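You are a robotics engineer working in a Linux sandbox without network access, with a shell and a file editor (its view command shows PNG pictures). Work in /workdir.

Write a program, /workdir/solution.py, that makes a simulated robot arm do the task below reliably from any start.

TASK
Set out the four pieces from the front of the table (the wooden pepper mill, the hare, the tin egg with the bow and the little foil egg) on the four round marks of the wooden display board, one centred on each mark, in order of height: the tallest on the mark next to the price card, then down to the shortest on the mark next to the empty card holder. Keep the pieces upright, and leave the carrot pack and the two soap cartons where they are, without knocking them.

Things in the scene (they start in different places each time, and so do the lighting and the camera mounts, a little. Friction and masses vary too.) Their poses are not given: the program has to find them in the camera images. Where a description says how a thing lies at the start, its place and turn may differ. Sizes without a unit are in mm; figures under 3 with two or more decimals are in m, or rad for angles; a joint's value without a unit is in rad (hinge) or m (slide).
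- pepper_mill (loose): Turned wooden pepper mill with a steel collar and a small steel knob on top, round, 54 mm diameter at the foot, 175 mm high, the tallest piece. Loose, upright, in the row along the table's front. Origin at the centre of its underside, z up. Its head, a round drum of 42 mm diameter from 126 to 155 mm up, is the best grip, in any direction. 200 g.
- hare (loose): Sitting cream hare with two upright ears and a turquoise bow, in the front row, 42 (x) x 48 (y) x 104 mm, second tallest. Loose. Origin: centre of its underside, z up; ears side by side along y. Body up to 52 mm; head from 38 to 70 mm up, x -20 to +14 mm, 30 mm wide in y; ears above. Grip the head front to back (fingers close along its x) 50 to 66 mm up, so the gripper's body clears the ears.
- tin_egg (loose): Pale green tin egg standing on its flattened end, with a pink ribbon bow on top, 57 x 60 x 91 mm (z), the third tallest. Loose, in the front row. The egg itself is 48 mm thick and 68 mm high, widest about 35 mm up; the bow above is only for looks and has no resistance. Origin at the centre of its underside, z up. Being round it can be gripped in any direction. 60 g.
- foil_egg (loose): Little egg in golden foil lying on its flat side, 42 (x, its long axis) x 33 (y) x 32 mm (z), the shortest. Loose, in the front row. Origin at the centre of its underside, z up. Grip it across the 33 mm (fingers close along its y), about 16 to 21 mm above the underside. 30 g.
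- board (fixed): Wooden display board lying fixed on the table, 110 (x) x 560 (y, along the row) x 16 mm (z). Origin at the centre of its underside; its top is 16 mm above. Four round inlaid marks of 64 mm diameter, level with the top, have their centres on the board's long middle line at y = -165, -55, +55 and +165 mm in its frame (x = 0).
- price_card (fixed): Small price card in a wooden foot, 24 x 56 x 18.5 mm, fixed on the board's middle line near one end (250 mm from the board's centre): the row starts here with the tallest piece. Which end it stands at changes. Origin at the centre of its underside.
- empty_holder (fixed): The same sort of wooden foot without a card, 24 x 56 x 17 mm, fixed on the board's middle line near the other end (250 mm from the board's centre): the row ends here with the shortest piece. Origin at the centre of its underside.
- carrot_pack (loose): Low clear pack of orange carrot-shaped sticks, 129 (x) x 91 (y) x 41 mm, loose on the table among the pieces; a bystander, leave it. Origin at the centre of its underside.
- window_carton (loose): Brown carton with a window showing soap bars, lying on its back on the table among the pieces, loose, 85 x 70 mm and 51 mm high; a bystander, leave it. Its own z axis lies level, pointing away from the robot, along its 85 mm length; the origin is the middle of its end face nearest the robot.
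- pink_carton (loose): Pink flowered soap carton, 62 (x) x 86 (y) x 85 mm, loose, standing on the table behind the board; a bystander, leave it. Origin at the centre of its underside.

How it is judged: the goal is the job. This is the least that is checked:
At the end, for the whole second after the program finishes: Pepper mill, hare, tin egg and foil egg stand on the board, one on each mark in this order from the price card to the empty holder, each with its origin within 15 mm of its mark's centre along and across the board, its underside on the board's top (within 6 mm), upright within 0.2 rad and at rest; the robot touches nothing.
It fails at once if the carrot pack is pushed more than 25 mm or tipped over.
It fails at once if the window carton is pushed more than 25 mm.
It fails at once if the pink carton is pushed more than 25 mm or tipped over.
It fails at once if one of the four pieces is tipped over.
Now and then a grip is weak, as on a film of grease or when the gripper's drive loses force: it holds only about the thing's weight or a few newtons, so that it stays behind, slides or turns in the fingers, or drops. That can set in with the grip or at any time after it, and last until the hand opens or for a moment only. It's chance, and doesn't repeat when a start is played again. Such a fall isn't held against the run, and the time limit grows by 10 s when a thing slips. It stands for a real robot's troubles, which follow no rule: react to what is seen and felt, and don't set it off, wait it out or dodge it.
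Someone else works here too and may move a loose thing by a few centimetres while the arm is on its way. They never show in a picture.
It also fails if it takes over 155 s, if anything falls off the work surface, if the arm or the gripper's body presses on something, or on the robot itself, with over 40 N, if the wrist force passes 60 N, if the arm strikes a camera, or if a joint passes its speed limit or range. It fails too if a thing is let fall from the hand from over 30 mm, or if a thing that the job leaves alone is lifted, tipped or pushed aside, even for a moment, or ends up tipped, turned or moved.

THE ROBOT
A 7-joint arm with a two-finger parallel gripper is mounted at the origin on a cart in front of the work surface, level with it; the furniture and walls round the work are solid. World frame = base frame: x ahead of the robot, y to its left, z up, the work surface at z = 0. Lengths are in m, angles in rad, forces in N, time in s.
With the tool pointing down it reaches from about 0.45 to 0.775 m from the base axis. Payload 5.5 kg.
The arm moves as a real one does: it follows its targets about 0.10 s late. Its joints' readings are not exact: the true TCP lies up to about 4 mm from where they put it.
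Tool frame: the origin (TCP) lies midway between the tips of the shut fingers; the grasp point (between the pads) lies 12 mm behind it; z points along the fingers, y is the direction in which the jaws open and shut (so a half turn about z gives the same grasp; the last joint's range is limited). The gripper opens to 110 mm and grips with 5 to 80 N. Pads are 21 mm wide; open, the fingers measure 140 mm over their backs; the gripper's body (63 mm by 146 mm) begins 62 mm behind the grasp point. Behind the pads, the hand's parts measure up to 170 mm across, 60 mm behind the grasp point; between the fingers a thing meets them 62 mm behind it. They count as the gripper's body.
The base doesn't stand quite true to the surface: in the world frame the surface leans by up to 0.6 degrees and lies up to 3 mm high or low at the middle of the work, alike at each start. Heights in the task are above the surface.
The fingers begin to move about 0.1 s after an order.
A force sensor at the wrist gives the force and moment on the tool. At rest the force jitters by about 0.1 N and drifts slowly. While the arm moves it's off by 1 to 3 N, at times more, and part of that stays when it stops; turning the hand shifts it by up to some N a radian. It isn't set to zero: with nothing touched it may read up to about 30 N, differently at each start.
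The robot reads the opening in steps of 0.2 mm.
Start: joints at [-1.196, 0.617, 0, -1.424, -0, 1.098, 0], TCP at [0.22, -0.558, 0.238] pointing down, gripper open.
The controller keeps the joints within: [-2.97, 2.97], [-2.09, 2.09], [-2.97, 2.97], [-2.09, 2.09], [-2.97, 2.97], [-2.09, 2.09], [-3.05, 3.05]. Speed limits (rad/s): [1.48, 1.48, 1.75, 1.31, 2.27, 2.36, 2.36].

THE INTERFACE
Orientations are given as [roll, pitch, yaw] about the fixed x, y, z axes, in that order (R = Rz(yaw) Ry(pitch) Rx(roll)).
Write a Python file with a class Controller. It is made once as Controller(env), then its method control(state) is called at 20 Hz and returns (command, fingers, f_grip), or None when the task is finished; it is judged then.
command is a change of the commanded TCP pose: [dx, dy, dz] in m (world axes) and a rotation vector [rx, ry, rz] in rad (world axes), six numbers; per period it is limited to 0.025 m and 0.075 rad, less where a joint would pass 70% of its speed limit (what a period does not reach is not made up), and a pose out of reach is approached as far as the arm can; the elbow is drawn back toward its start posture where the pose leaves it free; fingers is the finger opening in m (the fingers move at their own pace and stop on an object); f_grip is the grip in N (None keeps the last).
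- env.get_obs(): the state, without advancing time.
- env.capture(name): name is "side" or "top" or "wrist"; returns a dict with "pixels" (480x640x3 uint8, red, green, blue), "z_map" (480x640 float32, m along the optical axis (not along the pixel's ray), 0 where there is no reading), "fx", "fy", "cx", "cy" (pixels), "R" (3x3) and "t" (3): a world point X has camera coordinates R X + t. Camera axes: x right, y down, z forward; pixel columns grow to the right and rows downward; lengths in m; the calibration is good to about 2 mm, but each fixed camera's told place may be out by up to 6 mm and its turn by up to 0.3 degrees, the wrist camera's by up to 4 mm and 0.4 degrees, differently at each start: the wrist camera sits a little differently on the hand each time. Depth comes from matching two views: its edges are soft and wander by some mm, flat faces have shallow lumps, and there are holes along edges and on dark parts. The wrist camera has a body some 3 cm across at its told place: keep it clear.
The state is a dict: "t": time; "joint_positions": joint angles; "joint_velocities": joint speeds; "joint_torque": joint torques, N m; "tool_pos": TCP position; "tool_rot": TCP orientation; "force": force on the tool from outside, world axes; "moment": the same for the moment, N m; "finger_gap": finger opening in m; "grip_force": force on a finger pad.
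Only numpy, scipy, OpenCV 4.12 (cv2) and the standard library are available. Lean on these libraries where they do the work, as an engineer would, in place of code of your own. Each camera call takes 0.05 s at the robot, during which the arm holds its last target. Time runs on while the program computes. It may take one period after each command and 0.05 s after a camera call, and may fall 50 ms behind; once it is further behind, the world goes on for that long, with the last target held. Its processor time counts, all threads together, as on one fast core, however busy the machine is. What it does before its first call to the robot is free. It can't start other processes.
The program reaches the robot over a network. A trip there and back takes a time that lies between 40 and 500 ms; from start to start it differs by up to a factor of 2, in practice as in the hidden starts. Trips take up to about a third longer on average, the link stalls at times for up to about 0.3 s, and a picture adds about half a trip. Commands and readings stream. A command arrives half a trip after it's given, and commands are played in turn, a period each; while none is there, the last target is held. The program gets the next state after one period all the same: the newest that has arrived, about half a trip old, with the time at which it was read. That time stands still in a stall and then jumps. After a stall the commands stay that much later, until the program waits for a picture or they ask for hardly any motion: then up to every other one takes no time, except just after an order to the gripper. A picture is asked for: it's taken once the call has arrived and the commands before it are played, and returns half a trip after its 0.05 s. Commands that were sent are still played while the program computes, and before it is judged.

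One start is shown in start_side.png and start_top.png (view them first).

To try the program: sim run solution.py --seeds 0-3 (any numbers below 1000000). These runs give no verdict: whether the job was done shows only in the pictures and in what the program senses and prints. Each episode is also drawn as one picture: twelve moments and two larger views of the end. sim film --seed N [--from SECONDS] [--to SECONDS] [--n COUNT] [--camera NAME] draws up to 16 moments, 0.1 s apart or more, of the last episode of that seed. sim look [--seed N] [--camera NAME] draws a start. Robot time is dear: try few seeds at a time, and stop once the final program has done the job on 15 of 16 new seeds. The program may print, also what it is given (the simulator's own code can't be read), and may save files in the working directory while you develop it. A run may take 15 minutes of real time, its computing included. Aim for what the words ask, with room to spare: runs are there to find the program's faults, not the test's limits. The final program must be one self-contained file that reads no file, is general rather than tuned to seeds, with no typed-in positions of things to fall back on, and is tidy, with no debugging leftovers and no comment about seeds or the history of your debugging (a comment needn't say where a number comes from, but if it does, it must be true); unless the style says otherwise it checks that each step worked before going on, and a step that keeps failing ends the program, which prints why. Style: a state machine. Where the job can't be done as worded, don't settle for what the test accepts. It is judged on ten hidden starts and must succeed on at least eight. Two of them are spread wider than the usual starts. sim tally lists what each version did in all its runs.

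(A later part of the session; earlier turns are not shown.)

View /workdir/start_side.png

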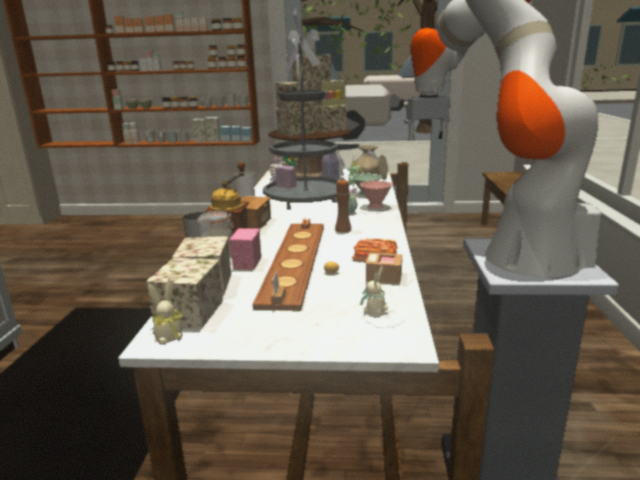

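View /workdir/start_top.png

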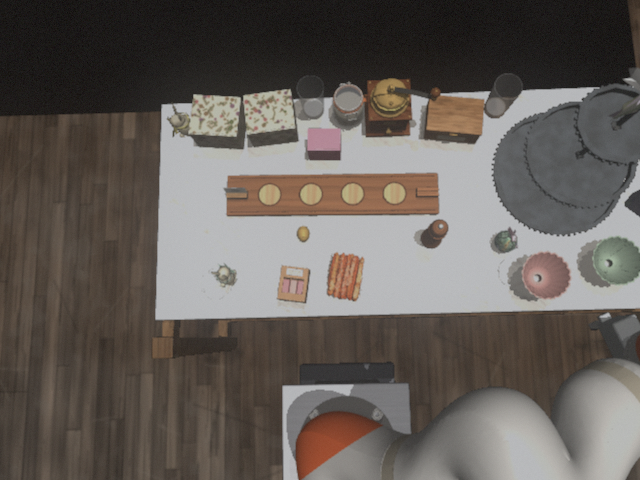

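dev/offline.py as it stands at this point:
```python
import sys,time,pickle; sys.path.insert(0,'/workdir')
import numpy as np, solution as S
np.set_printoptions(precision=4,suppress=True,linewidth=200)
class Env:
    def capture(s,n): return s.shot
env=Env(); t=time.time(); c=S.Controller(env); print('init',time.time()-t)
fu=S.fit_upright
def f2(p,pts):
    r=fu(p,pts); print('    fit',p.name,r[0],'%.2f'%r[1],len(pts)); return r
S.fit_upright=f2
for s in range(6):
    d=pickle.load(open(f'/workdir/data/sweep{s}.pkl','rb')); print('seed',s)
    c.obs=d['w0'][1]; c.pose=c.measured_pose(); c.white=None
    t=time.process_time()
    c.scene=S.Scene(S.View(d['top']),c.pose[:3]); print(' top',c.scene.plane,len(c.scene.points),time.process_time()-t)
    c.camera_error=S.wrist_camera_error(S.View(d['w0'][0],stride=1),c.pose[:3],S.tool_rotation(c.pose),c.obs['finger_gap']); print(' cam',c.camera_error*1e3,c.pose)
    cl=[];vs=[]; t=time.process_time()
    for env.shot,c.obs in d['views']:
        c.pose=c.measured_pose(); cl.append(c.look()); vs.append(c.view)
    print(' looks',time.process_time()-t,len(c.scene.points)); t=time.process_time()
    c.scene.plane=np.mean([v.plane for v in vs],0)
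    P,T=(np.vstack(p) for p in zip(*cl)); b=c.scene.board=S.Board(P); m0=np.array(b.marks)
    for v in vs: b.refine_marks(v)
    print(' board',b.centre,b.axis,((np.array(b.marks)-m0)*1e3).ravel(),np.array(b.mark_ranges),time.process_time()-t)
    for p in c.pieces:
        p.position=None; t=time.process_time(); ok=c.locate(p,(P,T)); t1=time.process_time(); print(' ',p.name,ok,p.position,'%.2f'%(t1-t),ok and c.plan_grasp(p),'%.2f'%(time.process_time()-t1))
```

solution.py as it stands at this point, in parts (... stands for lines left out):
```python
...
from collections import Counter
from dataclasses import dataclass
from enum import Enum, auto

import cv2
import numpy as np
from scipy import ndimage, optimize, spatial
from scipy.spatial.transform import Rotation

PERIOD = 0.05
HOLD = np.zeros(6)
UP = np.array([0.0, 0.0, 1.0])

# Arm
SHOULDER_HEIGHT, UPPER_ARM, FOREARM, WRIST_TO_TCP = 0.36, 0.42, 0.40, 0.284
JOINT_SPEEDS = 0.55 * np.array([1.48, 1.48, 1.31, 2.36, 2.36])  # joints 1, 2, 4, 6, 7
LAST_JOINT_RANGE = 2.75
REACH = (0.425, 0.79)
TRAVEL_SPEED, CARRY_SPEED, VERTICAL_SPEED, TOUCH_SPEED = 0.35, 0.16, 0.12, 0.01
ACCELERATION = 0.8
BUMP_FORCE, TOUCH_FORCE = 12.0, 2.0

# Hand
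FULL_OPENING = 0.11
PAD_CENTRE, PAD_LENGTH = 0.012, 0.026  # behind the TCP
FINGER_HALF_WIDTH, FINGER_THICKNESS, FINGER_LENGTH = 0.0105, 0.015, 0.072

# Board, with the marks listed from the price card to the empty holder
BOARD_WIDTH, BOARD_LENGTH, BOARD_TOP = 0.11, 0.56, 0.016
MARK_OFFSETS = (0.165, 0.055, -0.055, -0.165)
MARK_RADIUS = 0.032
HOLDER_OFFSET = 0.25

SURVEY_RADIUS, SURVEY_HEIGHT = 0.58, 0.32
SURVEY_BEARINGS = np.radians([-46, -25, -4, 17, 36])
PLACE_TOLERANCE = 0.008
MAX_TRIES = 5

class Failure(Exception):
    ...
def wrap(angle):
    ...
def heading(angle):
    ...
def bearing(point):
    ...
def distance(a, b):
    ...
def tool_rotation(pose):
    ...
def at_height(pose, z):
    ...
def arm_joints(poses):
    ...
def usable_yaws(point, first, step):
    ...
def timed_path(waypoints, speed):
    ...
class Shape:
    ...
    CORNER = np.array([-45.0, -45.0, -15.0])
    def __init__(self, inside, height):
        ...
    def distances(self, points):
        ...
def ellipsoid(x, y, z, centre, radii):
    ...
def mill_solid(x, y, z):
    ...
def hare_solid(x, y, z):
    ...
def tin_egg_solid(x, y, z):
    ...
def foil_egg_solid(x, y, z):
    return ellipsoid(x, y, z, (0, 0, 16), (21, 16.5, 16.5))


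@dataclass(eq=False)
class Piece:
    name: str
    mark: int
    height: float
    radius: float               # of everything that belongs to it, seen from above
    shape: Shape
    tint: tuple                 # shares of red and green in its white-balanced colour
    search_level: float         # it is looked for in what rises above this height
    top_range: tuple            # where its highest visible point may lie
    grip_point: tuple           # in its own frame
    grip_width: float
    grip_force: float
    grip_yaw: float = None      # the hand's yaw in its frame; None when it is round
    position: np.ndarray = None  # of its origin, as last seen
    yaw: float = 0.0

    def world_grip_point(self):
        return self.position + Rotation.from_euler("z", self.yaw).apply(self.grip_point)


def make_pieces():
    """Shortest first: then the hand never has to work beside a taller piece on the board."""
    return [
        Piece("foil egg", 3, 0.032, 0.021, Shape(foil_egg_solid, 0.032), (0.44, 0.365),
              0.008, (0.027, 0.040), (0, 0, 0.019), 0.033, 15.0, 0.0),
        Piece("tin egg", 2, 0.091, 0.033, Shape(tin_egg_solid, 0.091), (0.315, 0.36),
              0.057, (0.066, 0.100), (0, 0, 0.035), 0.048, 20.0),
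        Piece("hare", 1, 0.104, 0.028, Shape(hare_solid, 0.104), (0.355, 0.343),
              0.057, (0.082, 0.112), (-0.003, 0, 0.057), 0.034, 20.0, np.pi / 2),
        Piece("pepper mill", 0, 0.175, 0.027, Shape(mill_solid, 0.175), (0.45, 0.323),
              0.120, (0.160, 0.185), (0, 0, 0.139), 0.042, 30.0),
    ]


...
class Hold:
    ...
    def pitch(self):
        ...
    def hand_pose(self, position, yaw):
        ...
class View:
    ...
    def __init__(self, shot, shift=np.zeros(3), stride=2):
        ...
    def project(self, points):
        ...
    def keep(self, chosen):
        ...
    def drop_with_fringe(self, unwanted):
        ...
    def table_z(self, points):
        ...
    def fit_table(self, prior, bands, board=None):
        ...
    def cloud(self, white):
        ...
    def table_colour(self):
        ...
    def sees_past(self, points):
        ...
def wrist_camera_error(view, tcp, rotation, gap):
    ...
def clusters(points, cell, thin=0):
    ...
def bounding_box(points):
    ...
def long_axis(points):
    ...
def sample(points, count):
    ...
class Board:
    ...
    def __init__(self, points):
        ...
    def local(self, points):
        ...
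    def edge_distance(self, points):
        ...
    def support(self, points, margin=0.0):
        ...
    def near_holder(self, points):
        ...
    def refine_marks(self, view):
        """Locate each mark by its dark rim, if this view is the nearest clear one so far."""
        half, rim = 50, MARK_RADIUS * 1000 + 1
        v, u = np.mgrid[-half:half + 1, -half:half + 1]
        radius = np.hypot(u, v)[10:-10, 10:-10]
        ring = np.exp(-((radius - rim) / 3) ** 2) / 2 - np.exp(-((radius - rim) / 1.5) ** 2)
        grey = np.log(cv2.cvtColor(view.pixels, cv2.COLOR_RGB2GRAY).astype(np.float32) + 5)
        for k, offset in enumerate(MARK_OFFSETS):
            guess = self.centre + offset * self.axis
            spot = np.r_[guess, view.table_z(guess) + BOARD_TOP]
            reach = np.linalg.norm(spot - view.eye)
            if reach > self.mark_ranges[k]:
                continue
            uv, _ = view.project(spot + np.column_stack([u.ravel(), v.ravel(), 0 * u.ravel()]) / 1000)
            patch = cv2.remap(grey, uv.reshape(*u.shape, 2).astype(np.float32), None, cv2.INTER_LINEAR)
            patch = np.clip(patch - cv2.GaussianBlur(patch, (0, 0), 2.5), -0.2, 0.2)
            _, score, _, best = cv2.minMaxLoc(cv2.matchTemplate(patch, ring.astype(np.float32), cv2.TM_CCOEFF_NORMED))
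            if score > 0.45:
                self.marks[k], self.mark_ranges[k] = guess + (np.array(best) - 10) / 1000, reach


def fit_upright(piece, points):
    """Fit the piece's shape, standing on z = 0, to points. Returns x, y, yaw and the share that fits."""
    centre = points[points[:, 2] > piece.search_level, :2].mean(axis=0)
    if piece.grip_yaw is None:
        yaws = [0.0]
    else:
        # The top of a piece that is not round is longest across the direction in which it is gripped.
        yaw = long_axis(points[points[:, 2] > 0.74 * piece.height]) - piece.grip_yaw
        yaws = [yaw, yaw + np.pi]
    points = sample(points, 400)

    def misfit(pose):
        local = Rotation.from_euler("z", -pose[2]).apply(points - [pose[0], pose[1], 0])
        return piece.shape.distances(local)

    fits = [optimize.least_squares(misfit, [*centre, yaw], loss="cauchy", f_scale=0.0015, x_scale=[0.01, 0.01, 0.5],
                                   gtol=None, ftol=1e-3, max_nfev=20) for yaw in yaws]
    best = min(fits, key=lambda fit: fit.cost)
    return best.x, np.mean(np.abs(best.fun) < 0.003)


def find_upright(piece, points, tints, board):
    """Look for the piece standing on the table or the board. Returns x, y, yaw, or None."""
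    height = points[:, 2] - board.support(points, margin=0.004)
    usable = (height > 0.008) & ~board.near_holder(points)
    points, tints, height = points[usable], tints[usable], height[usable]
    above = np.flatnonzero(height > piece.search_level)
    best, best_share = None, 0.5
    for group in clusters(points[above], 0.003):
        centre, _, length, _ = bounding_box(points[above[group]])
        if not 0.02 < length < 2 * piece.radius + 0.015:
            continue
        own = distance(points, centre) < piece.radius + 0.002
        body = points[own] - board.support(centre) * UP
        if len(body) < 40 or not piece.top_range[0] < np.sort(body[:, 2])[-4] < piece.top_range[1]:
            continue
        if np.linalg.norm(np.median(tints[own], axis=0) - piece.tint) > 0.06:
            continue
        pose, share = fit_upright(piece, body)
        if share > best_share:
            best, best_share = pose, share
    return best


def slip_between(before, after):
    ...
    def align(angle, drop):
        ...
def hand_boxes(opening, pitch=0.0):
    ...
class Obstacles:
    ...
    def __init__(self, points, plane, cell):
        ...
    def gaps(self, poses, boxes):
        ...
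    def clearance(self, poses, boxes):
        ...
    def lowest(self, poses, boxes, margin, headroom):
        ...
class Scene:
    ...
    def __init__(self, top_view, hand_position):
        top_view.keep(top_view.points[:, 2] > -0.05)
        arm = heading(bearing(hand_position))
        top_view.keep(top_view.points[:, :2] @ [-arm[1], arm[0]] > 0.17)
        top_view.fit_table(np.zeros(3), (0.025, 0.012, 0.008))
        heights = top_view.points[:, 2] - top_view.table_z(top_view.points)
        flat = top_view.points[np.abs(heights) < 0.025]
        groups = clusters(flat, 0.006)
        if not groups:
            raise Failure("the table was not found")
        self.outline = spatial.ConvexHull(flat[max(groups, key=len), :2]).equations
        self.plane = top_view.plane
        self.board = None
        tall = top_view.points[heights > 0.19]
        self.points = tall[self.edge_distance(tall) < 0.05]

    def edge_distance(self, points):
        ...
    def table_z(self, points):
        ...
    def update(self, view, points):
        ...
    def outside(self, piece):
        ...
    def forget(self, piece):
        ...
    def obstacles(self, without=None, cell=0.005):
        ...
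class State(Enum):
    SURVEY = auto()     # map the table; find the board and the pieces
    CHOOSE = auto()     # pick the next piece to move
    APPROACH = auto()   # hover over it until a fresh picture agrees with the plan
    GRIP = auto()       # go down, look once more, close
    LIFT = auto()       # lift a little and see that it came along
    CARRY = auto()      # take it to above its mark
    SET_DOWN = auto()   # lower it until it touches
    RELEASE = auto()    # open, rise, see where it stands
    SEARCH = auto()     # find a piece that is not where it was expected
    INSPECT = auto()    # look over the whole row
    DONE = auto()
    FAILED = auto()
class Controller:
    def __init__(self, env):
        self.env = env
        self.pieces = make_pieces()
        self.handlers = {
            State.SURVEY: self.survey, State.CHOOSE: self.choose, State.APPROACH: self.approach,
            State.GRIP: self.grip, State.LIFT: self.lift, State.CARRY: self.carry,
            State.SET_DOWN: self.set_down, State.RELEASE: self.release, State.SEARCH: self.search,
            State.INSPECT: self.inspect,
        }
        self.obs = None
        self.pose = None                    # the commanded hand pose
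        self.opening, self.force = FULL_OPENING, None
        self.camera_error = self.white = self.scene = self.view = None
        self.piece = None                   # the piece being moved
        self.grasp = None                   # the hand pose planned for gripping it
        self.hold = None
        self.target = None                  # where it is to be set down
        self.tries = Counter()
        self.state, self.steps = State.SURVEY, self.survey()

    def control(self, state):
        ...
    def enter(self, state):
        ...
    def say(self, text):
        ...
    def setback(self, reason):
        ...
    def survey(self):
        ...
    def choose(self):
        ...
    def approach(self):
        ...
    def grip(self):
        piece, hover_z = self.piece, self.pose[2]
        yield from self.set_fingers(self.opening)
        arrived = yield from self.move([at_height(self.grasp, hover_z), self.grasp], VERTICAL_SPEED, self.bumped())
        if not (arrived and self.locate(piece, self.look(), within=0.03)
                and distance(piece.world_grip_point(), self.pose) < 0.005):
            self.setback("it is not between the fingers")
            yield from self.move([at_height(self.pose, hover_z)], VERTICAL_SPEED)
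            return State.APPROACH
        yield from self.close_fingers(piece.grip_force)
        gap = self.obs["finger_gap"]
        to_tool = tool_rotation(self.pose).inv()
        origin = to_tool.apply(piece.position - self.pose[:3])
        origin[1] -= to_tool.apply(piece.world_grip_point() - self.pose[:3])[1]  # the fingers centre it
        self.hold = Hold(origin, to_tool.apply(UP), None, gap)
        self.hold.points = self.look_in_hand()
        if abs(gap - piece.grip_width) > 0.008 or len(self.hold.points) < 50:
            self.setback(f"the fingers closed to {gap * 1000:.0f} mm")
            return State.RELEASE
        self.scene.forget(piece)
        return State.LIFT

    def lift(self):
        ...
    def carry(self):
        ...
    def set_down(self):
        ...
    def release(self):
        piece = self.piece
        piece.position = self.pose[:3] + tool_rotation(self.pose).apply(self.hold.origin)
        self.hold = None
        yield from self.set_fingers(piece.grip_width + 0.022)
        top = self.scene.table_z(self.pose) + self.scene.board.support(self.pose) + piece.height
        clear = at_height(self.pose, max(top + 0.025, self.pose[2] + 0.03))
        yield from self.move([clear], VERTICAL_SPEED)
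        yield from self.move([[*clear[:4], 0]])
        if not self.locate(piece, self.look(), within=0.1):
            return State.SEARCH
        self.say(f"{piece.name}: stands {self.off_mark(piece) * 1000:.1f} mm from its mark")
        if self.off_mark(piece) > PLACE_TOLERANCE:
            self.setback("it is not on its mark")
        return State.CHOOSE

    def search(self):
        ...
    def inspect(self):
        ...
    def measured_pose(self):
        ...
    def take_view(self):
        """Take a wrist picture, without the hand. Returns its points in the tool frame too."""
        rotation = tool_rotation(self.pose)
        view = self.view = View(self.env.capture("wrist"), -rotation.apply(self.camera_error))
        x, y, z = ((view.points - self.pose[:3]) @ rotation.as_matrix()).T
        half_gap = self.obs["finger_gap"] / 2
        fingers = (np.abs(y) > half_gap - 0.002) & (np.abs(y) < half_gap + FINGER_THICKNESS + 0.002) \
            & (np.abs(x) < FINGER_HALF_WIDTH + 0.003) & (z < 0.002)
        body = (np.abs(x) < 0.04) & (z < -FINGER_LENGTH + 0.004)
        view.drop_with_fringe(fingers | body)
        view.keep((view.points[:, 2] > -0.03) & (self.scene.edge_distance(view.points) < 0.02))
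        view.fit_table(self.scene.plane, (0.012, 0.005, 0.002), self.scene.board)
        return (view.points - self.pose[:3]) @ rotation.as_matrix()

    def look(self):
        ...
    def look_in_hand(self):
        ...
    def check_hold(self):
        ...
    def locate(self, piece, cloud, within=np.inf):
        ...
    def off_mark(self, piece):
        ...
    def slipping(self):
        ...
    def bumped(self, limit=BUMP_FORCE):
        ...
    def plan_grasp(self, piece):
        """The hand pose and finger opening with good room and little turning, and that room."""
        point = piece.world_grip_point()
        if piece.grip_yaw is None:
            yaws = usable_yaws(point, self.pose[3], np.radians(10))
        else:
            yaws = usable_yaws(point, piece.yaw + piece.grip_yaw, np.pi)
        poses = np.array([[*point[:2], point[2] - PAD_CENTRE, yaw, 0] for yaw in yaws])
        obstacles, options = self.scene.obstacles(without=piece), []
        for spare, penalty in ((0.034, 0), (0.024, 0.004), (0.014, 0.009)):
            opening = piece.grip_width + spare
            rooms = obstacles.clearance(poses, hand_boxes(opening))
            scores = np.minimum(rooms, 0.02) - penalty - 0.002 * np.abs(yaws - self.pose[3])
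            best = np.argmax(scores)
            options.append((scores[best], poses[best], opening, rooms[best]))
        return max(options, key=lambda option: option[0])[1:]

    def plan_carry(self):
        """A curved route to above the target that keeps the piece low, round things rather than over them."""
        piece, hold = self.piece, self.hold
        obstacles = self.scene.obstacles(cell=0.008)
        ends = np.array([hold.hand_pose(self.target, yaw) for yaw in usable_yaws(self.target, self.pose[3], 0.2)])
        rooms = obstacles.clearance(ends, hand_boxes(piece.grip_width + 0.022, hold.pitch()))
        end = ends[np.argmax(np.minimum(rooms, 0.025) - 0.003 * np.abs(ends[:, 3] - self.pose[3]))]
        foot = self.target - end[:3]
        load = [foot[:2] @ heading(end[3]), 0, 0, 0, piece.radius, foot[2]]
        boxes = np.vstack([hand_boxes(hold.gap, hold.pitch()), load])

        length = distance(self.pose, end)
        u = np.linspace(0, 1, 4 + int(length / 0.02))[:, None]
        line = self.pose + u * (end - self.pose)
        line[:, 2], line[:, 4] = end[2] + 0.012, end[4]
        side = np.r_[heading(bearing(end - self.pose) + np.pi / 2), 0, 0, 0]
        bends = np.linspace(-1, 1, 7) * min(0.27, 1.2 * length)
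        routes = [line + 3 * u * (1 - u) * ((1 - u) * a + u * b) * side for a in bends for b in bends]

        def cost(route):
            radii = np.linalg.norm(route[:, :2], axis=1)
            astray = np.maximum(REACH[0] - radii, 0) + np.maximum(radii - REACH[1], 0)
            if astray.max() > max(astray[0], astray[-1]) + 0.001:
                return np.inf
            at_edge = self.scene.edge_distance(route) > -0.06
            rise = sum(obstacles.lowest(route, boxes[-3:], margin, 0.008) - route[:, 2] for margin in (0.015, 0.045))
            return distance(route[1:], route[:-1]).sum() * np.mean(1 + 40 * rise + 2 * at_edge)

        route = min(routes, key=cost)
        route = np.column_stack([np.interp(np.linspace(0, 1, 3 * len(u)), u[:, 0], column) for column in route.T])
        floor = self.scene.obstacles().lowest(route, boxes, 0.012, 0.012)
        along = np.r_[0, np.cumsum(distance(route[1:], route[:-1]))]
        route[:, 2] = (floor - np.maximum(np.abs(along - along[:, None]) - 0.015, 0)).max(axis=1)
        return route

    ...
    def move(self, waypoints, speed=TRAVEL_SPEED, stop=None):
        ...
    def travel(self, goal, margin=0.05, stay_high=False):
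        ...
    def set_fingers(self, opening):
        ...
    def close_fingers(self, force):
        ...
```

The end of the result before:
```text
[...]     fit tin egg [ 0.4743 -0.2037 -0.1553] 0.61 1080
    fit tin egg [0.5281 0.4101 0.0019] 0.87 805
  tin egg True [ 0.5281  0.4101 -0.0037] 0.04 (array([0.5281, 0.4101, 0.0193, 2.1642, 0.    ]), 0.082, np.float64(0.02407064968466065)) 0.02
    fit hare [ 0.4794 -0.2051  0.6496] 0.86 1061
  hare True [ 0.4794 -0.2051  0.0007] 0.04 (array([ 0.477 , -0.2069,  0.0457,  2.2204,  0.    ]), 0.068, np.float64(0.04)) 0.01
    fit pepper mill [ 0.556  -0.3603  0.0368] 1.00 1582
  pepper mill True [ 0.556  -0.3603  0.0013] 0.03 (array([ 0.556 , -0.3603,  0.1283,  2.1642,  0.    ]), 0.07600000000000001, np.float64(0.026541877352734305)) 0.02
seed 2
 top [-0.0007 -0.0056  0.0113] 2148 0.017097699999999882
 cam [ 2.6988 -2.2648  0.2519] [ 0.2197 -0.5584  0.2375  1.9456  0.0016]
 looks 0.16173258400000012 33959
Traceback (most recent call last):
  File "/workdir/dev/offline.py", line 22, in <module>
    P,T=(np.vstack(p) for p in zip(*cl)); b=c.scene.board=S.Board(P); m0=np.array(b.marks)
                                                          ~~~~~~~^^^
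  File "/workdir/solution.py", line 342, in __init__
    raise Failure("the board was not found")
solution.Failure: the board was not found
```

```bash
cd /workdir; python3 - <<'E'
s=open('solution.py').read()
s=s.replace("groups = clusters(flat, 0.006)","groups = clusters(flat, 0.006, thin=12)")
s=s.replace("        self.plane = top_view.plane\n","        self.plane = np.zeros(3)\n")
s=s.replace("view.fit_table(self.scene.plane, (0.012, 0.005, 0.002)","view.fit_table(self.scene.plane, (0.009, 0.005, 0.002)")
s=s.replace("            patch = np.clip(patch - cv2.GaussianBlur(patch, (0, 0), 2.5), -0.2, 0.2)\n","            patch = np.clip(patch - cv2.GaussianBlur(patch, (0, 0), 2.5), -0.2, 0.2)\n            DBG.append(patch)\n")
s=s.replace("PERIOD = 0.05\n","PERIOD = 0.05\nDBG=[]\n")
open('dev/tmp.py','w').write(s)
open('solution.py','w').write(s.replace("DBG=[]\n","").replace("            DBG.append(patch)\n",""))
E
sed 's/import numpy as np, solution as S/import numpy as np, tmp as S/' dev/offline.py > dev/off2.py; cat >> dev/off2.py <<'E'
import cv2
D=np.array(S.DBG[:40]); cv2.imwrite('/workdir/m.png',cv2.resize((np.vstack([np.hstack(D[i:i+8]) for i in range(0,40,8)])*600+128).astype(np.uint8),None,fx=1.5,fy=1.5))
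v,u=np.mgrid[-50:51,-50:51]; r=np.rint(np.hypot(u,v)).astype(int)
for k in (9,10,11): print([ (i,round(float(D[k][r==i].mean()),2)) for i in range(27,40)])
E
OMP_NUM_THREADS=1 python3 dev/off2.py | grep -v '^    fit' | cut -c1-200
```

View /workdir/m.png

```text
init 0.8625452518463135
seed 0
 top [0. 0. 0.] 328 0.01960713600000008
 cam [ 1.9226 -3.2135 -1.1302] [ 0.2197 -0.5584  0.2375  1.9456  0.0016]
 looks 0.1471825979999999 27663
 board [ 0.6328 -0.0072] [-0.1472 -0.9891] [0. 0. 0. 0. 0. 0. 0. 0.] [inf inf inf inf] 0.03813476100000002
  foil egg True [ 0.3888  0.3811 -0.0044] 0.03 (array([0.3888, 0.3811, 0.0026, 2.0842, 0.    ]), 0.067, np.float64(0.04)) 0.01
  tin egg True [ 0.4277  0.1023 -0.0024] 0.02 (array([0.4277, 0.1023, 0.0206, 1.9897, 0.    ]), 0.082, np.float64(0.028222113847732544)) 0.02
  hare True [ 0.4056 -0.3731  0.0012] 0.03 (array([ 0.4085, -0.3724,  0.0462,  1.8164,  0.    ]), 0.068, np.float64(0.04)) 0.01
  pepper mill True [ 0.4261 -0.1089 -0.0008] 0.02 (array([ 0.4261, -0.1089,  0.1262,  2.1642,  0.    ]), 0.07600000000000001, np.float64(0.04)) 0.01
seed 1
 top [0. 0. 0.] 292 0.011550583999999864
 cam [ 1.2166  1.0536 -0.7431] [ 0.2197 -0.5584  0.2375  1.9456  0.0016]
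 looks 0.13866546599999996 29128
 board [0.5807 0.0806] [ 0.1278 -0.9918] [0. 0. 0. 0. 0. 0. 0. 0.] [inf inf inf inf] 0.03849828899999985
  foil egg True [ 0.4571  0.0557 -0.001 ] 0.05 (array([0.4571, 0.0557, 0.006 , 0.6193, 0.    ]), 0.067, np.float64(0.029363660141825676)) 0.01
  tin egg True [ 0.5281  0.4101 -0.0038] 0.04 (array([0.5281, 0.4101, 0.0192, 2.1642, 0.    ]), 0.082, np.float64(0.024076100415895203)) 0.02
  hare True [ 0.4794 -0.2051  0.0006] 0.03 (array([ 0.477 , -0.207 ,  0.0456,  2.2202,  0.    ]), 0.068, np.float64(0.04)) 0.01
  pepper mill True [ 0.556  -0.3603  0.0013] 0.02 (array([ 0.556 , -0.3603,  0.1283,  2.1642,  0.    ]), 0.07600000000000001, np.float64(0.026535829095149455)) 0.01
seed 2
 top [0. 0. 0.] 204 0.011489933000000008
 cam [ 2.6988 -2.2648  0.2519] [ 0.2197 -0.5584  0.2375  1.9456  0.0016]
 looks 0.1494565670000001 27361
 board [ 0.6274 -0.0025] [-0.1294 -0.9916] [0. 0. 0. 0. 0. 0. 0. 0.] [inf inf inf inf] 0.0385833670000002
  foil egg True [ 0.4194 -0.2023  0.0023] 0.03 (array([ 0.4194, -0.2023,  0.0093,  0.7877,  0.    ]), 0.067, np.float64(0.04)) 0.01
  tin egg True [ 0.5572  0.4175 -0.0039] 0.03 (array([0.5572, 0.4175, 0.0191, 2.1642, 0.    ]), 0.082, np.float64(0.04)) 0.02
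  hare True [ 0.5543 -0.3332  0.002 ] 0.03 (array([ 0.555 , -0.3361,  0.047 ,  3.3763,  0.    ]), 0.068, np.float64(0.030574649572372437)) 0.01
  pepper mill True [ 0.535   0.2158 -0.0021] 0.02 (array([0.535 , 0.2158, 0.1249, 2.1642, 0.    ]), 0.07600000000000001, np.float64(0.04)) 0.01
seed 3
 top [0. 0. 0.] 342 0.01684258500000002
 cam [-0.6078 -1.8364 -1.8787] [ 0.2197 -0.5584  0.2375  1.9456  0.0016]
 looks 0.15743132799999993 28834
 board [ 0.576  -0.0355] [ 0.0212 -0.9998] [0. 0. 0. 0. 0. 0. 0. 0.] [inf inf inf inf] 0.048763815000000044
  foil egg True [ 0.3992 -0.2893  0.0013] 0.04 (array([ 0.3992, -0.2893,  0.0083,  2.8929,  0.    ]), 0.067, np.float64(0.022289521992206573)) 0.01
  tin egg True [ 0.4537 -0.1839  0.0004] 0.04 (array([ 0.4537, -0.1839,  0.0234,  2.1642,  0.    ]), 0.082, np.float64(0.021766855363315882)) 0.04
  hare True [ 0.433   0.0776 -0.0013] 0.05 (array([0.431 , 0.0798, 0.0437, 0.7471, 0.    ]), 0.068, np.float64(0.030248483232502)) 0.01
  pepper mill True [ 0.4025  0.2607 -0.0024] 0.03 (array([0.4025, 0.2607, 0.1246, 2.1642, 0.    ]), 0.07600000000000001, np.float64(0.04)) 0.01
seed 4
 top [0. 0. 0.] 304 0.016697366999999907
 cam [-1.2044 -1.5283  2.1841] [ 0.2197 -0.5584  0.2375  1.9456  0.0016]
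 looks 0.1522285130000003 25915
 board [0.6045 0.0487] [-0.1301 -0.9915] [0. 0. 0. 0. 0. 0. 0. 0.] [inf inf inf inf] 0.04647427599999965
  foil egg True [ 0.4785 -0.1575  0.0023] 0.03 (array([ 0.4785, -0.1575,  0.0093,  1.2526,  0.    ]), 0.067, np.float64(0.0)) 0.01
  tin egg True [ 0.4003  0.277  -0.0001] 0.03 (array([0.4003, 0.277 , 0.0229, 2.1642, 0.    ]), 0.082, np.float64(0.03174515441060066)) 0.03
  hare True [ 0.496   0.2062 -0.0002] 0.04 (array([0.4981, 0.2084, 0.0448, 2.3872, 0.    ]), 0.068, np.float64(0.04)) 0.01
  pepper mill True [ 0.4568 -0.3045  0.0033] 0.02 (array([ 0.4568, -0.3045,  0.1303,  2.1642,  0.    ]), 0.07600000000000001, np.float64(0.04)) 0.01
seed 5
 top [0. 0. 0.] 278 0.01625536400000005
 cam [-3.1139 -2.6887  1.2527] [ 0.2197 -0.5584  0.2375  1.9456  0.0016]
 looks 0.15237978399999985 27726
 board [0.6231 0.0278] [0.0693 0.9976] [0. 0. 0. 0. 0. 0. 0. 0.] [inf inf inf inf] 0.047046916999999855
  foil egg True [ 0.3568 -0.3752  0.0048] 0.04 (array([ 0.3568, -0.3752,  0.0118,  2.5819,  0.    ]), 0.067, np.float64(0.014034122228622437)) 0.01
  tin egg True [ 0.434   0.1638 -0.0004] 0.03 (array([0.434 , 0.1638, 0.0226, 1.4661, 0.    ]), 0.082, np.float64(0.024573103948760618)) 0.03
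  hare True [ 0.4176  0.2906 -0.0013] 0.05 (array([0.4204, 0.2893, 0.0437, 1.1438, 0.    ]), 0.058, np.float64(0.007581398822367191)) 0.01
  pepper mill True [ 0.4288 -0.2     0.0028] 0.03 (array([ 0.4288, -0.2   ,  0.1298,  2.1642,  0.    ]), 0.07600000000000001, np.float64(0.04)) 0.01
[(27, 0.14), (28, 0.02), (29, -0.13), (30, -0.19), (31, -0.16), (32, -0.05), (33, 0.06), (34, 0.08), (35, 0.05), (36, 0.03), (37, 0.01), (38, 0.01), (39, 0.0)]
[(27, 0.08), (28, -0.0), (29, -0.09), (30, -0.16), (31, -0.13), (32, -0.06), (33, 0.02), (34, 0.06), (35, 0.05), (36, 0.03), (37, 0.02), (38, 0.01), (39, 0.0)]
[(27, 0.03), (28, -0.02), (29, -0.07), (30, -0.1), (31, -0.1), (32, -0.05), (33, -0.01), (34, 0.04), (35, 0.05), (36, 0.04), (37, 0.02), (38, 0.01), (39, 0.01)]
```

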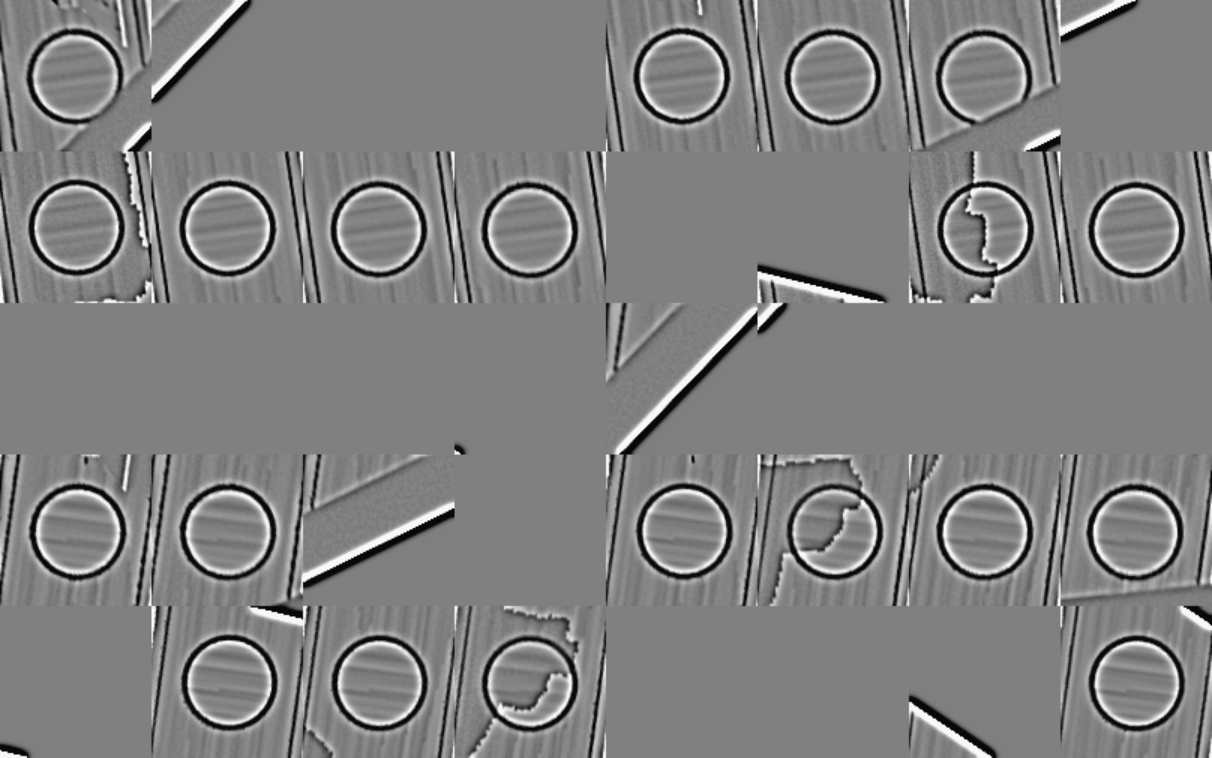

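```bash
cd /workdir; python3 - <<'E'
s=open('solution.py').read()
def rep(a,b):
    global s
    assert s.count(a)==1,(a,s.count(a)); s=s.replace(a,b)
rep("MARK_RADIUS = 0.032\n","RIM_RADIUS = 0.0303  # of the dark line round a mark\n")
rep("50, MARK_RADIUS * 1000 + 1","50, RIM_RADIUS * 1000")
rep("""    grip_width: float
    grip_force: float
    grip_yaw: float = None      # the hand's yaw in its frame; None when it is round
""","""    grip_width: float
    grip_force: float
    grip_yaw: float = None      # the hand's best yaw in its frame; None when it is round
    yaw_slack: float = np.pi    # how far from that the hand may be turned for room
    cross_width: float = None   # at right angles to the best grip
""")
rep("""    def world_grip_point(self):
        return self.position + Rotation.from_euler("z", self.yaw).apply(self.grip_point)
""","""    def world_grip_point(self):
        return self.position + Rotation.from_euler("z", self.yaw).apply(self.grip_point)

    def skew(self, hand_yaw):
        \"\"\"The angle between a grip and the best one.\"\"\"
        if self.grip_yaw is None:
            return 0 * hand_yaw
        return np.abs(wrap(2 * (hand_yaw - self.yaw - self.grip_yaw))) / 2

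    def width(self, hand_yaw):
        skew = self.skew(hand_yaw)
        return np.hypot(self.grip_width * np.cos(skew), (self.cross_width or self.grip_width) * np.sin(skew))
""")
rep("0.033, 15.0, 0.0),","0.033, 15.0, 0.0, np.pi, 0.042),")
rep("0.034, 20.0, np.pi / 2),","0.034, 20.0, np.pi / 2, 0.4, 0.040),")
a=s.index("        if piece.grip_yaw is None:\n            yaws = usable_yaws(point, self.pose[3]"); b=s.index("    def plan_carry")
s=s[:a]+'''        best_yaw = self.pose[3] if piece.grip_yaw is None else piece.yaw + piece.grip_yaw
        yaws = usable_yaws(point, best_yaw, np.radians(10))
        yaws = yaws[piece.skew(yaws) < piece.yaw_slack]
        poses = np.array([[*point[:2], point[2] - PAD_CENTRE, yaw, 0] for yaw in yaws])
        turns = np.abs(yaws - self.pose[3])
        effort = 0.012 * piece.skew(yaws) + 0.0015 * turns + 0.0015 * (turns > 0.15)
        obstacles, options = self.scene.obstacles(without=piece), []
        for opening in piece.grip_width + np.array([0.034, 0.026, 0.020, 0.014]):
            beside_piece = (opening - piece.width(yaws)) / 2
            beside_hand = obstacles.clearance(poses, hand_boxes(opening))
            rooms = np.minimum(beside_piece, beside_hand)
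            scores = np.minimum(rooms, 0.015) + 0.2 * beside_hand - effort - (rooms < 0.004) * 0.03
            best = np.argmax(scores)
            options.append((scores[best], poses[best], opening, rooms[best]))
        return max(options, key=lambda option: option[0])[1:]

'''+s[b:]
rep("if abs(gap - piece.grip_width) > 0.008","if abs(gap - piece.width(self.pose[3])) > 0.01")
rep("""        self.hold = None
        yield from self.set_fingers(piece.grip_width + 0.022)
""","""        opening, self.hold = max(self.hold.gap, piece.grip_width) + RELEASE_SPARE, None
        yield from self.set_fingers(opening)
""")
rep("hand_boxes(piece.grip_width + 0.022, hold.pitch())","hand_boxes(hold.gap + RELEASE_SPARE, hold.pitch())")
rep("FULL_OPENING = 0.11\n","FULL_OPENING, RELEASE_SPARE = 0.11, 0.024\n")
rep("""        if np.linalg.norm(np.median(tints[own], axis=0) - piece.tint) > 0.06:
            continue
""","""        tint = np.median(tints[own], axis=0)
        if np.linalg.norm(tint - piece.tint) > 0.07 or (tint[1] > tint[0] + 0.01) != (piece.tint[1] > piece.tint[0]):
            continue
""")
open('solution.py','w').write(s)
E
OMP_NUM_THREADS=1 python3 dev/offline.py | grep -E 'board|foil egg T|hare T' | cut -c1-200
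cat > dev/go.sh <<'E'
cd /workdir; cat solution.py dev/wrap.py > dev/dbg.py; sim run dev/dbg.py --seeds $1 | grep -v 'drawn, picture.*xx'
E
bash dev/go.sh 0
```

```text
 board [ 0.6328 -0.0072] [-0.1472 -0.9891] [1. 0. 0. 1. 1. 2. 0. 2.] [0.4417 0.4501 0.4444 0.4555] 0.04235500599999997
  foil egg True [ 0.3888  0.3811 -0.0044] 0.04 (array([0.3888, 0.3811, 0.0026, 2.0842, 0.    ]), np.float64(0.067), np.float64(0.017)) 0.02
  hare True [ 0.4056 -0.3731  0.0012] 0.04 (array([ 0.4085, -0.3724,  0.0462,  1.8164,  0.    ]), np.float64(0.068), np.float64(0.017)) 0.01
 board [0.5807 0.0806] [ 0.1278 -0.9918] [2. 1. 2. 1. 1. 1. 0. 1.] [0.4452 0.4435 0.4482 0.4443] 0.04805524200000022
  foil egg True [ 0.4571  0.0557 -0.001 ] 0.05 (array([0.4571, 0.0557, 0.006 , 0.6193, 0.    ]), np.float64(0.067), np.float64(0.017)) 0.05
  hare True [ 0.4794 -0.2051  0.0006] 0.04 (array([ 0.477 , -0.207 ,  0.0456,  2.2202,  0.    ]), np.float64(0.068), np.float64(0.017)) 0.02
 board [ 0.6274 -0.0025] [-0.1294 -0.9916] [2. 0. 1. 1. 1. 1. 0. 1.] [0.4424 0.452  0.4448 0.4573] 0.04234262599999994
  foil egg True [ 0.4194 -0.2023  0.0023] 0.04 (array([ 0.4194, -0.2023,  0.0093,  0.7877,  0.    ]), np.float64(0.067), np.float64(0.017)) 0.04
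  hare True [ 0.5543 -0.3332  0.002 ] 0.04 (array([ 0.555 , -0.3361,  0.047 ,  3.3763,  0.    ]), np.float64(0.068), np.float64(0.017)) 0.02
 board [ 0.576  -0.0355] [ 0.0212 -0.9998] [2. 0. 1. 0. 1. 0. 1. 1.] [0.4645 0.4424 0.4437 0.446 ] 0.04343966300000002
  foil egg True [ 0.3992 -0.2893  0.0013] 0.04 (array([ 0.3992, -0.2893,  0.0083,  2.8929,  0.    ]), np.float64(0.067), np.float64(0.017)) 0.04
  hare True [ 0.433   0.0776 -0.0013] 0.05 (array([0.431 , 0.0798, 0.0437, 0.7471, 0.    ]), np.float64(0.068), np.float64(0.017)) 0.02
 board [0.6045 0.0487] [-0.1301 -0.9915] [2. 1. 1. 1. 1. 2. 0. 2.] [0.4423 0.4623 0.445  0.4677] 0.04648156799999992
  foil egg True [ 0.4785 -0.1575  0.0023] 0.04 (array([ 0.4785, -0.1575,  0.0093,  1.2526,  0.    ]), np.float64(0.047), np.float64(0.005324546713382006)) 0.05
  hare True [ 0.496   0.2062 -0.0002] 0.03 (array([0.4981, 0.2084, 0.0448, 2.3872, 0.    ]), np.float64(0.068), np.float64(0.017)) 0.02
 board [0.6231 0.0278] [0.0693 0.9976] [0. 1. 0. 1. 1. 1. 1. 1.] [0.462  0.4443 0.4572 0.4422] 0.04411330800000002
  foil egg True [ 0.3568 -0.3752  0.0048] 0.04 (array([ 0.3568, -0.3752,  0.0118,  2.2329,  0.    ]), np.float64(0.067), np.float64(0.016412285111465717)) 0.03
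  hare True [ 0.4176  0.2906 -0.0013] 0.04 (array([0.4204, 0.2893, 0.0437, 1.1438, 0.    ]), np.float64(0.054000000000000006), np.float64(0.009453066624701023)) 0.02
seed 0: stopped at 72.51 s: the program stopped with an error, or used up its computing time (72.51 s, 0.55 s of it while the program computed)
  peaks (forces smoothed over 0.04 s; joint_speed as a share of its limit): {'wrist_N': 41.47, 'joint_speed': 0.55}
  printed:
    Traceback (most recent call last):
      File "/workdir/dev/dbg.py", line 1007, in control
        _pk.dump(dict(shots=s._shots,log=s._log),open('/workdir/data/r_%d.pkl'%key,'wb'))
        ~~~~~~~~^^^^^^^^^^^^^^^^^^^^^^^^^^^^^^^^^^^^^^^^^^^^^^^^^^^^^^^^^^^^^^^^^^^^^^^^^
    OSError: [Errno 27] File too large
      23.4 s  foil egg: stands 3.5 mm from its mark
      38.9 s  tin egg: stands 0.9 mm from its mark
      56.0 s  hare: stands 0.4 mm from its mark
      70.2 s  pepper mill: stands 0.4 mm from its mark
      72.2 s  done: foil egg 1.7 mm off, tin egg 1.8 mm off, hare 1.7 mm off, pepper mill 1.8 mm off
    CHOO@8.5 APPR@8.5 GRIP@10.4 LIFT@12.5 CARR@13.4 SET_@16.5 RELE@20.1 CHOO@23.4 APPR@23.4 GRIP@25.6 LIFT@28.0 CARR@29.1 SET_@31.5 RELE@35.2 CHOO@38.9 APPR@38.9 GRIP@42.4 LIFT@44.7 CARR@45.6 SET_@48.9 RELE@52.4 CHOO@56.0 APPR@56.0 GRIP@57.9 LIFT@60.0 CARR@60.9 SET_@63.1 RELE@66.6 CHOO@70.2 INSP@70.2 DONE@72.2
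    key 92143 cpu 2.7 shots 32
seed 0 drawn, picture: /workdir/pics/film_11_0.png
1 run
```

View /workdir/pics/film_11_0.png

```bash
cd /workdir; ls -la data; df -h /workdir | tail -1; python3 - <<'E'
s=open('dev/wrap.py').read()
s=s.replace("""            _pk.dump(dict(shots=s._shots,log=s._log),open('/workdir/data/r_%d.pkl'%key,'wb'))
""","""            _os.makedirs('/workdir/data/r_%d'%key,exist_ok=True)
            for f in _os.listdir('/workdir/data/r_%d'%key): _os.remove('/workdir/data/r_%d/'%key+f)
            _pk.dump(s._log,open('/workdir/data/r_%d/log.pkl'%key,'wb'))
            for i,x in enumerate(s._shots): _pk.dump(x,open('/workdir/data/r_%d/%03d.pkl'%(key,i),'wb'))
""")
open('dev/wrap.py','w').write(s)
E
rm data/r_92143.pkl; bash dev/go.sh 1
```

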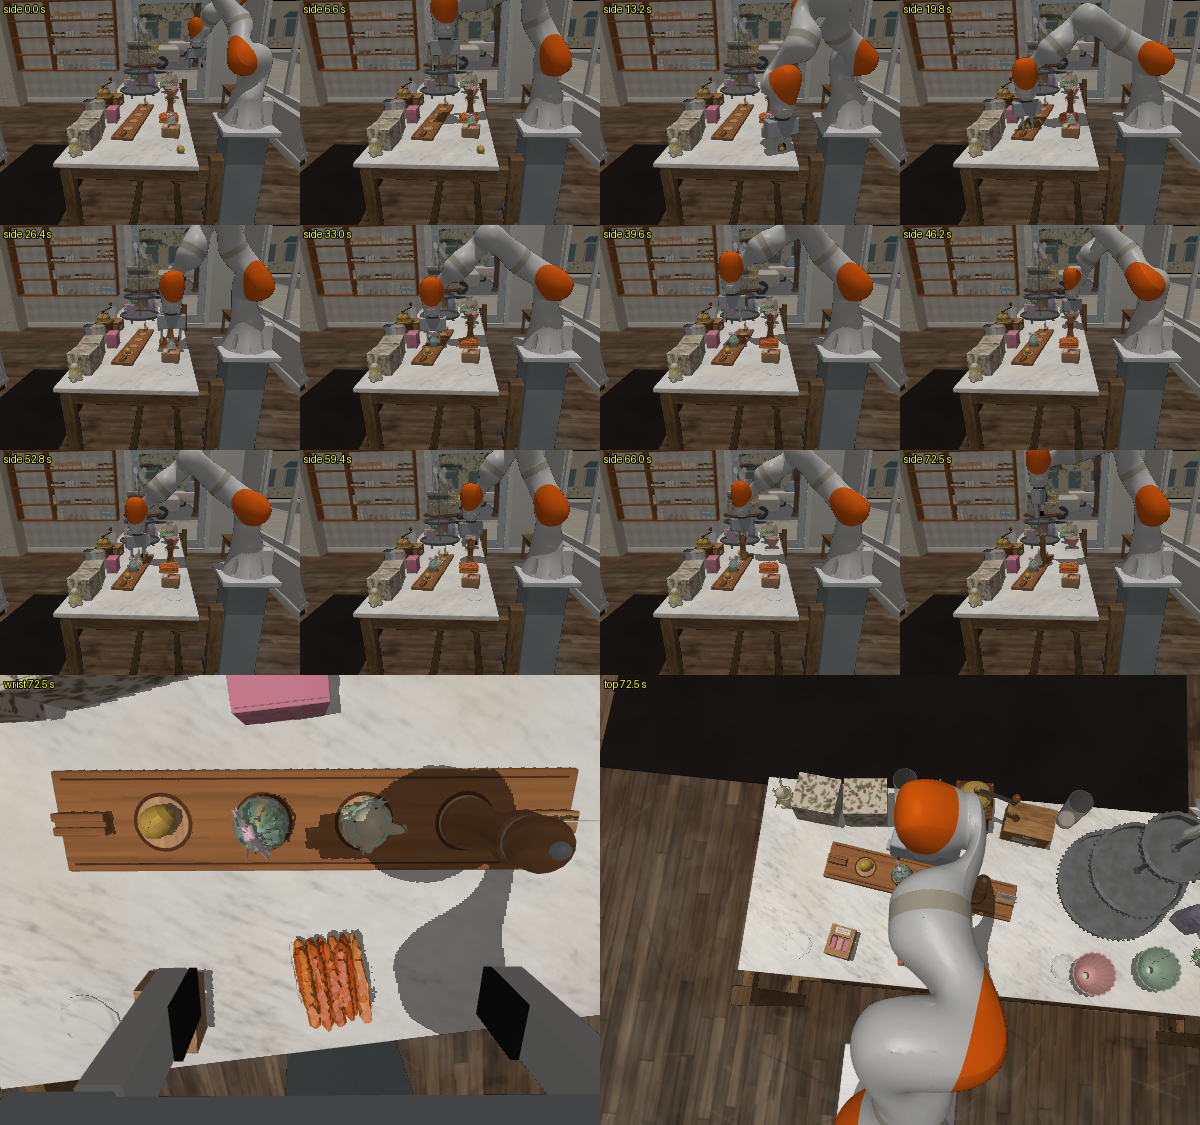

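```text
total 208176
drwxr-xr-x 2 agent agent     4096 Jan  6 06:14 .
drwxr-xr-x 5 agent agent     4096 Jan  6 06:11 ..
-rw-r--r-- 1 agent agent 15059007 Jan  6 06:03 c_26730.pkl
-rw-r--r-- 1 agent agent 21512733 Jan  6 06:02 c_83806.pkl
-rw-r--r-- 1 agent agent  8603710 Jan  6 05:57 g_26730.pkl
-rw-r--r-- 1 agent agent  8603710 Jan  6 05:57 g_92143.pkl
-rw-r--r-- 1 agent agent  1900505 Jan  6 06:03 pieces.pkl
-rw-r--r-- 1 agent agent 67108864 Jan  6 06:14 r_92143.pkl
-rw-r--r-- 1 agent agent 15058461 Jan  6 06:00 sweep0.pkl
-rw-r--r-- 1 agent agent 15058461 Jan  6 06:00 sweep1.pkl
-rw-r--r-- 1 agent agent 15058461 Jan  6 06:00 sweep2.pkl
-rw-r--r-- 1 agent agent 15058461 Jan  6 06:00 sweep3.pkl
-rw-r--r-- 1 agent agent 15058461 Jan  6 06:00 sweep4.pkl
-rw-r--r-- 1 agent agent 15058461 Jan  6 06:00 sweep5.pkl
/dev/vda        252G  2.1G   80G   3% /
seed 1: ran (74.82 s, 0.5 s of it while the program computed)
  peaks (forces smoothed over 0.04 s; joint_speed as a share of its limit): {'wrist_N': 47.21, 'joint_speed': 0.54}
  printed:
      14.2 s    hold moved 2.5 gap 30.8 pitch -0.05 origin [-0.5 -0.2  9.6]
      23.6 s  foil egg: stands 4.2 mm from its mark
      39.0 s  tin egg: stands 1.4 mm from its mark
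      54.0 s  hare: stands 0.3 mm from its mark
      70.9 s  pepper mill: stands 0.4 mm from its mark
      73.1 s  done: foil egg 7.0 mm off, tin egg 1.3 mm off, hare 0.6 mm off, pepper mill 0.8 mm off
    CHOO@8.6 APPR@8.6 GRIP@10.9 LIFT@13.3 CARR@14.2 SET_@16.5 RELE@20.1 CHOO@23.6 APPR@23.6 GRIP@25.4 LIFT@27.7 CARR@28.5 SET_@31.8 RELE@35.3 CHOO@39.0 APPR@39.0 GRIP@41.1 LIFT@43.4 CARR@44.3 SET_@46.8 RELE@50.4 CHOO@54.0 APPR@54.0 GRIP@57.9 LIFT@60.0 CARR@60.9 SET_@63.9 RELE@67.4 CHOO@70.9 INSP@70.9 DONE@73.1
    key 26730 cpu 2.7 shots 33
seed 1 drawn, picture: /workdir/pics/film_12_1.png
1 run
```

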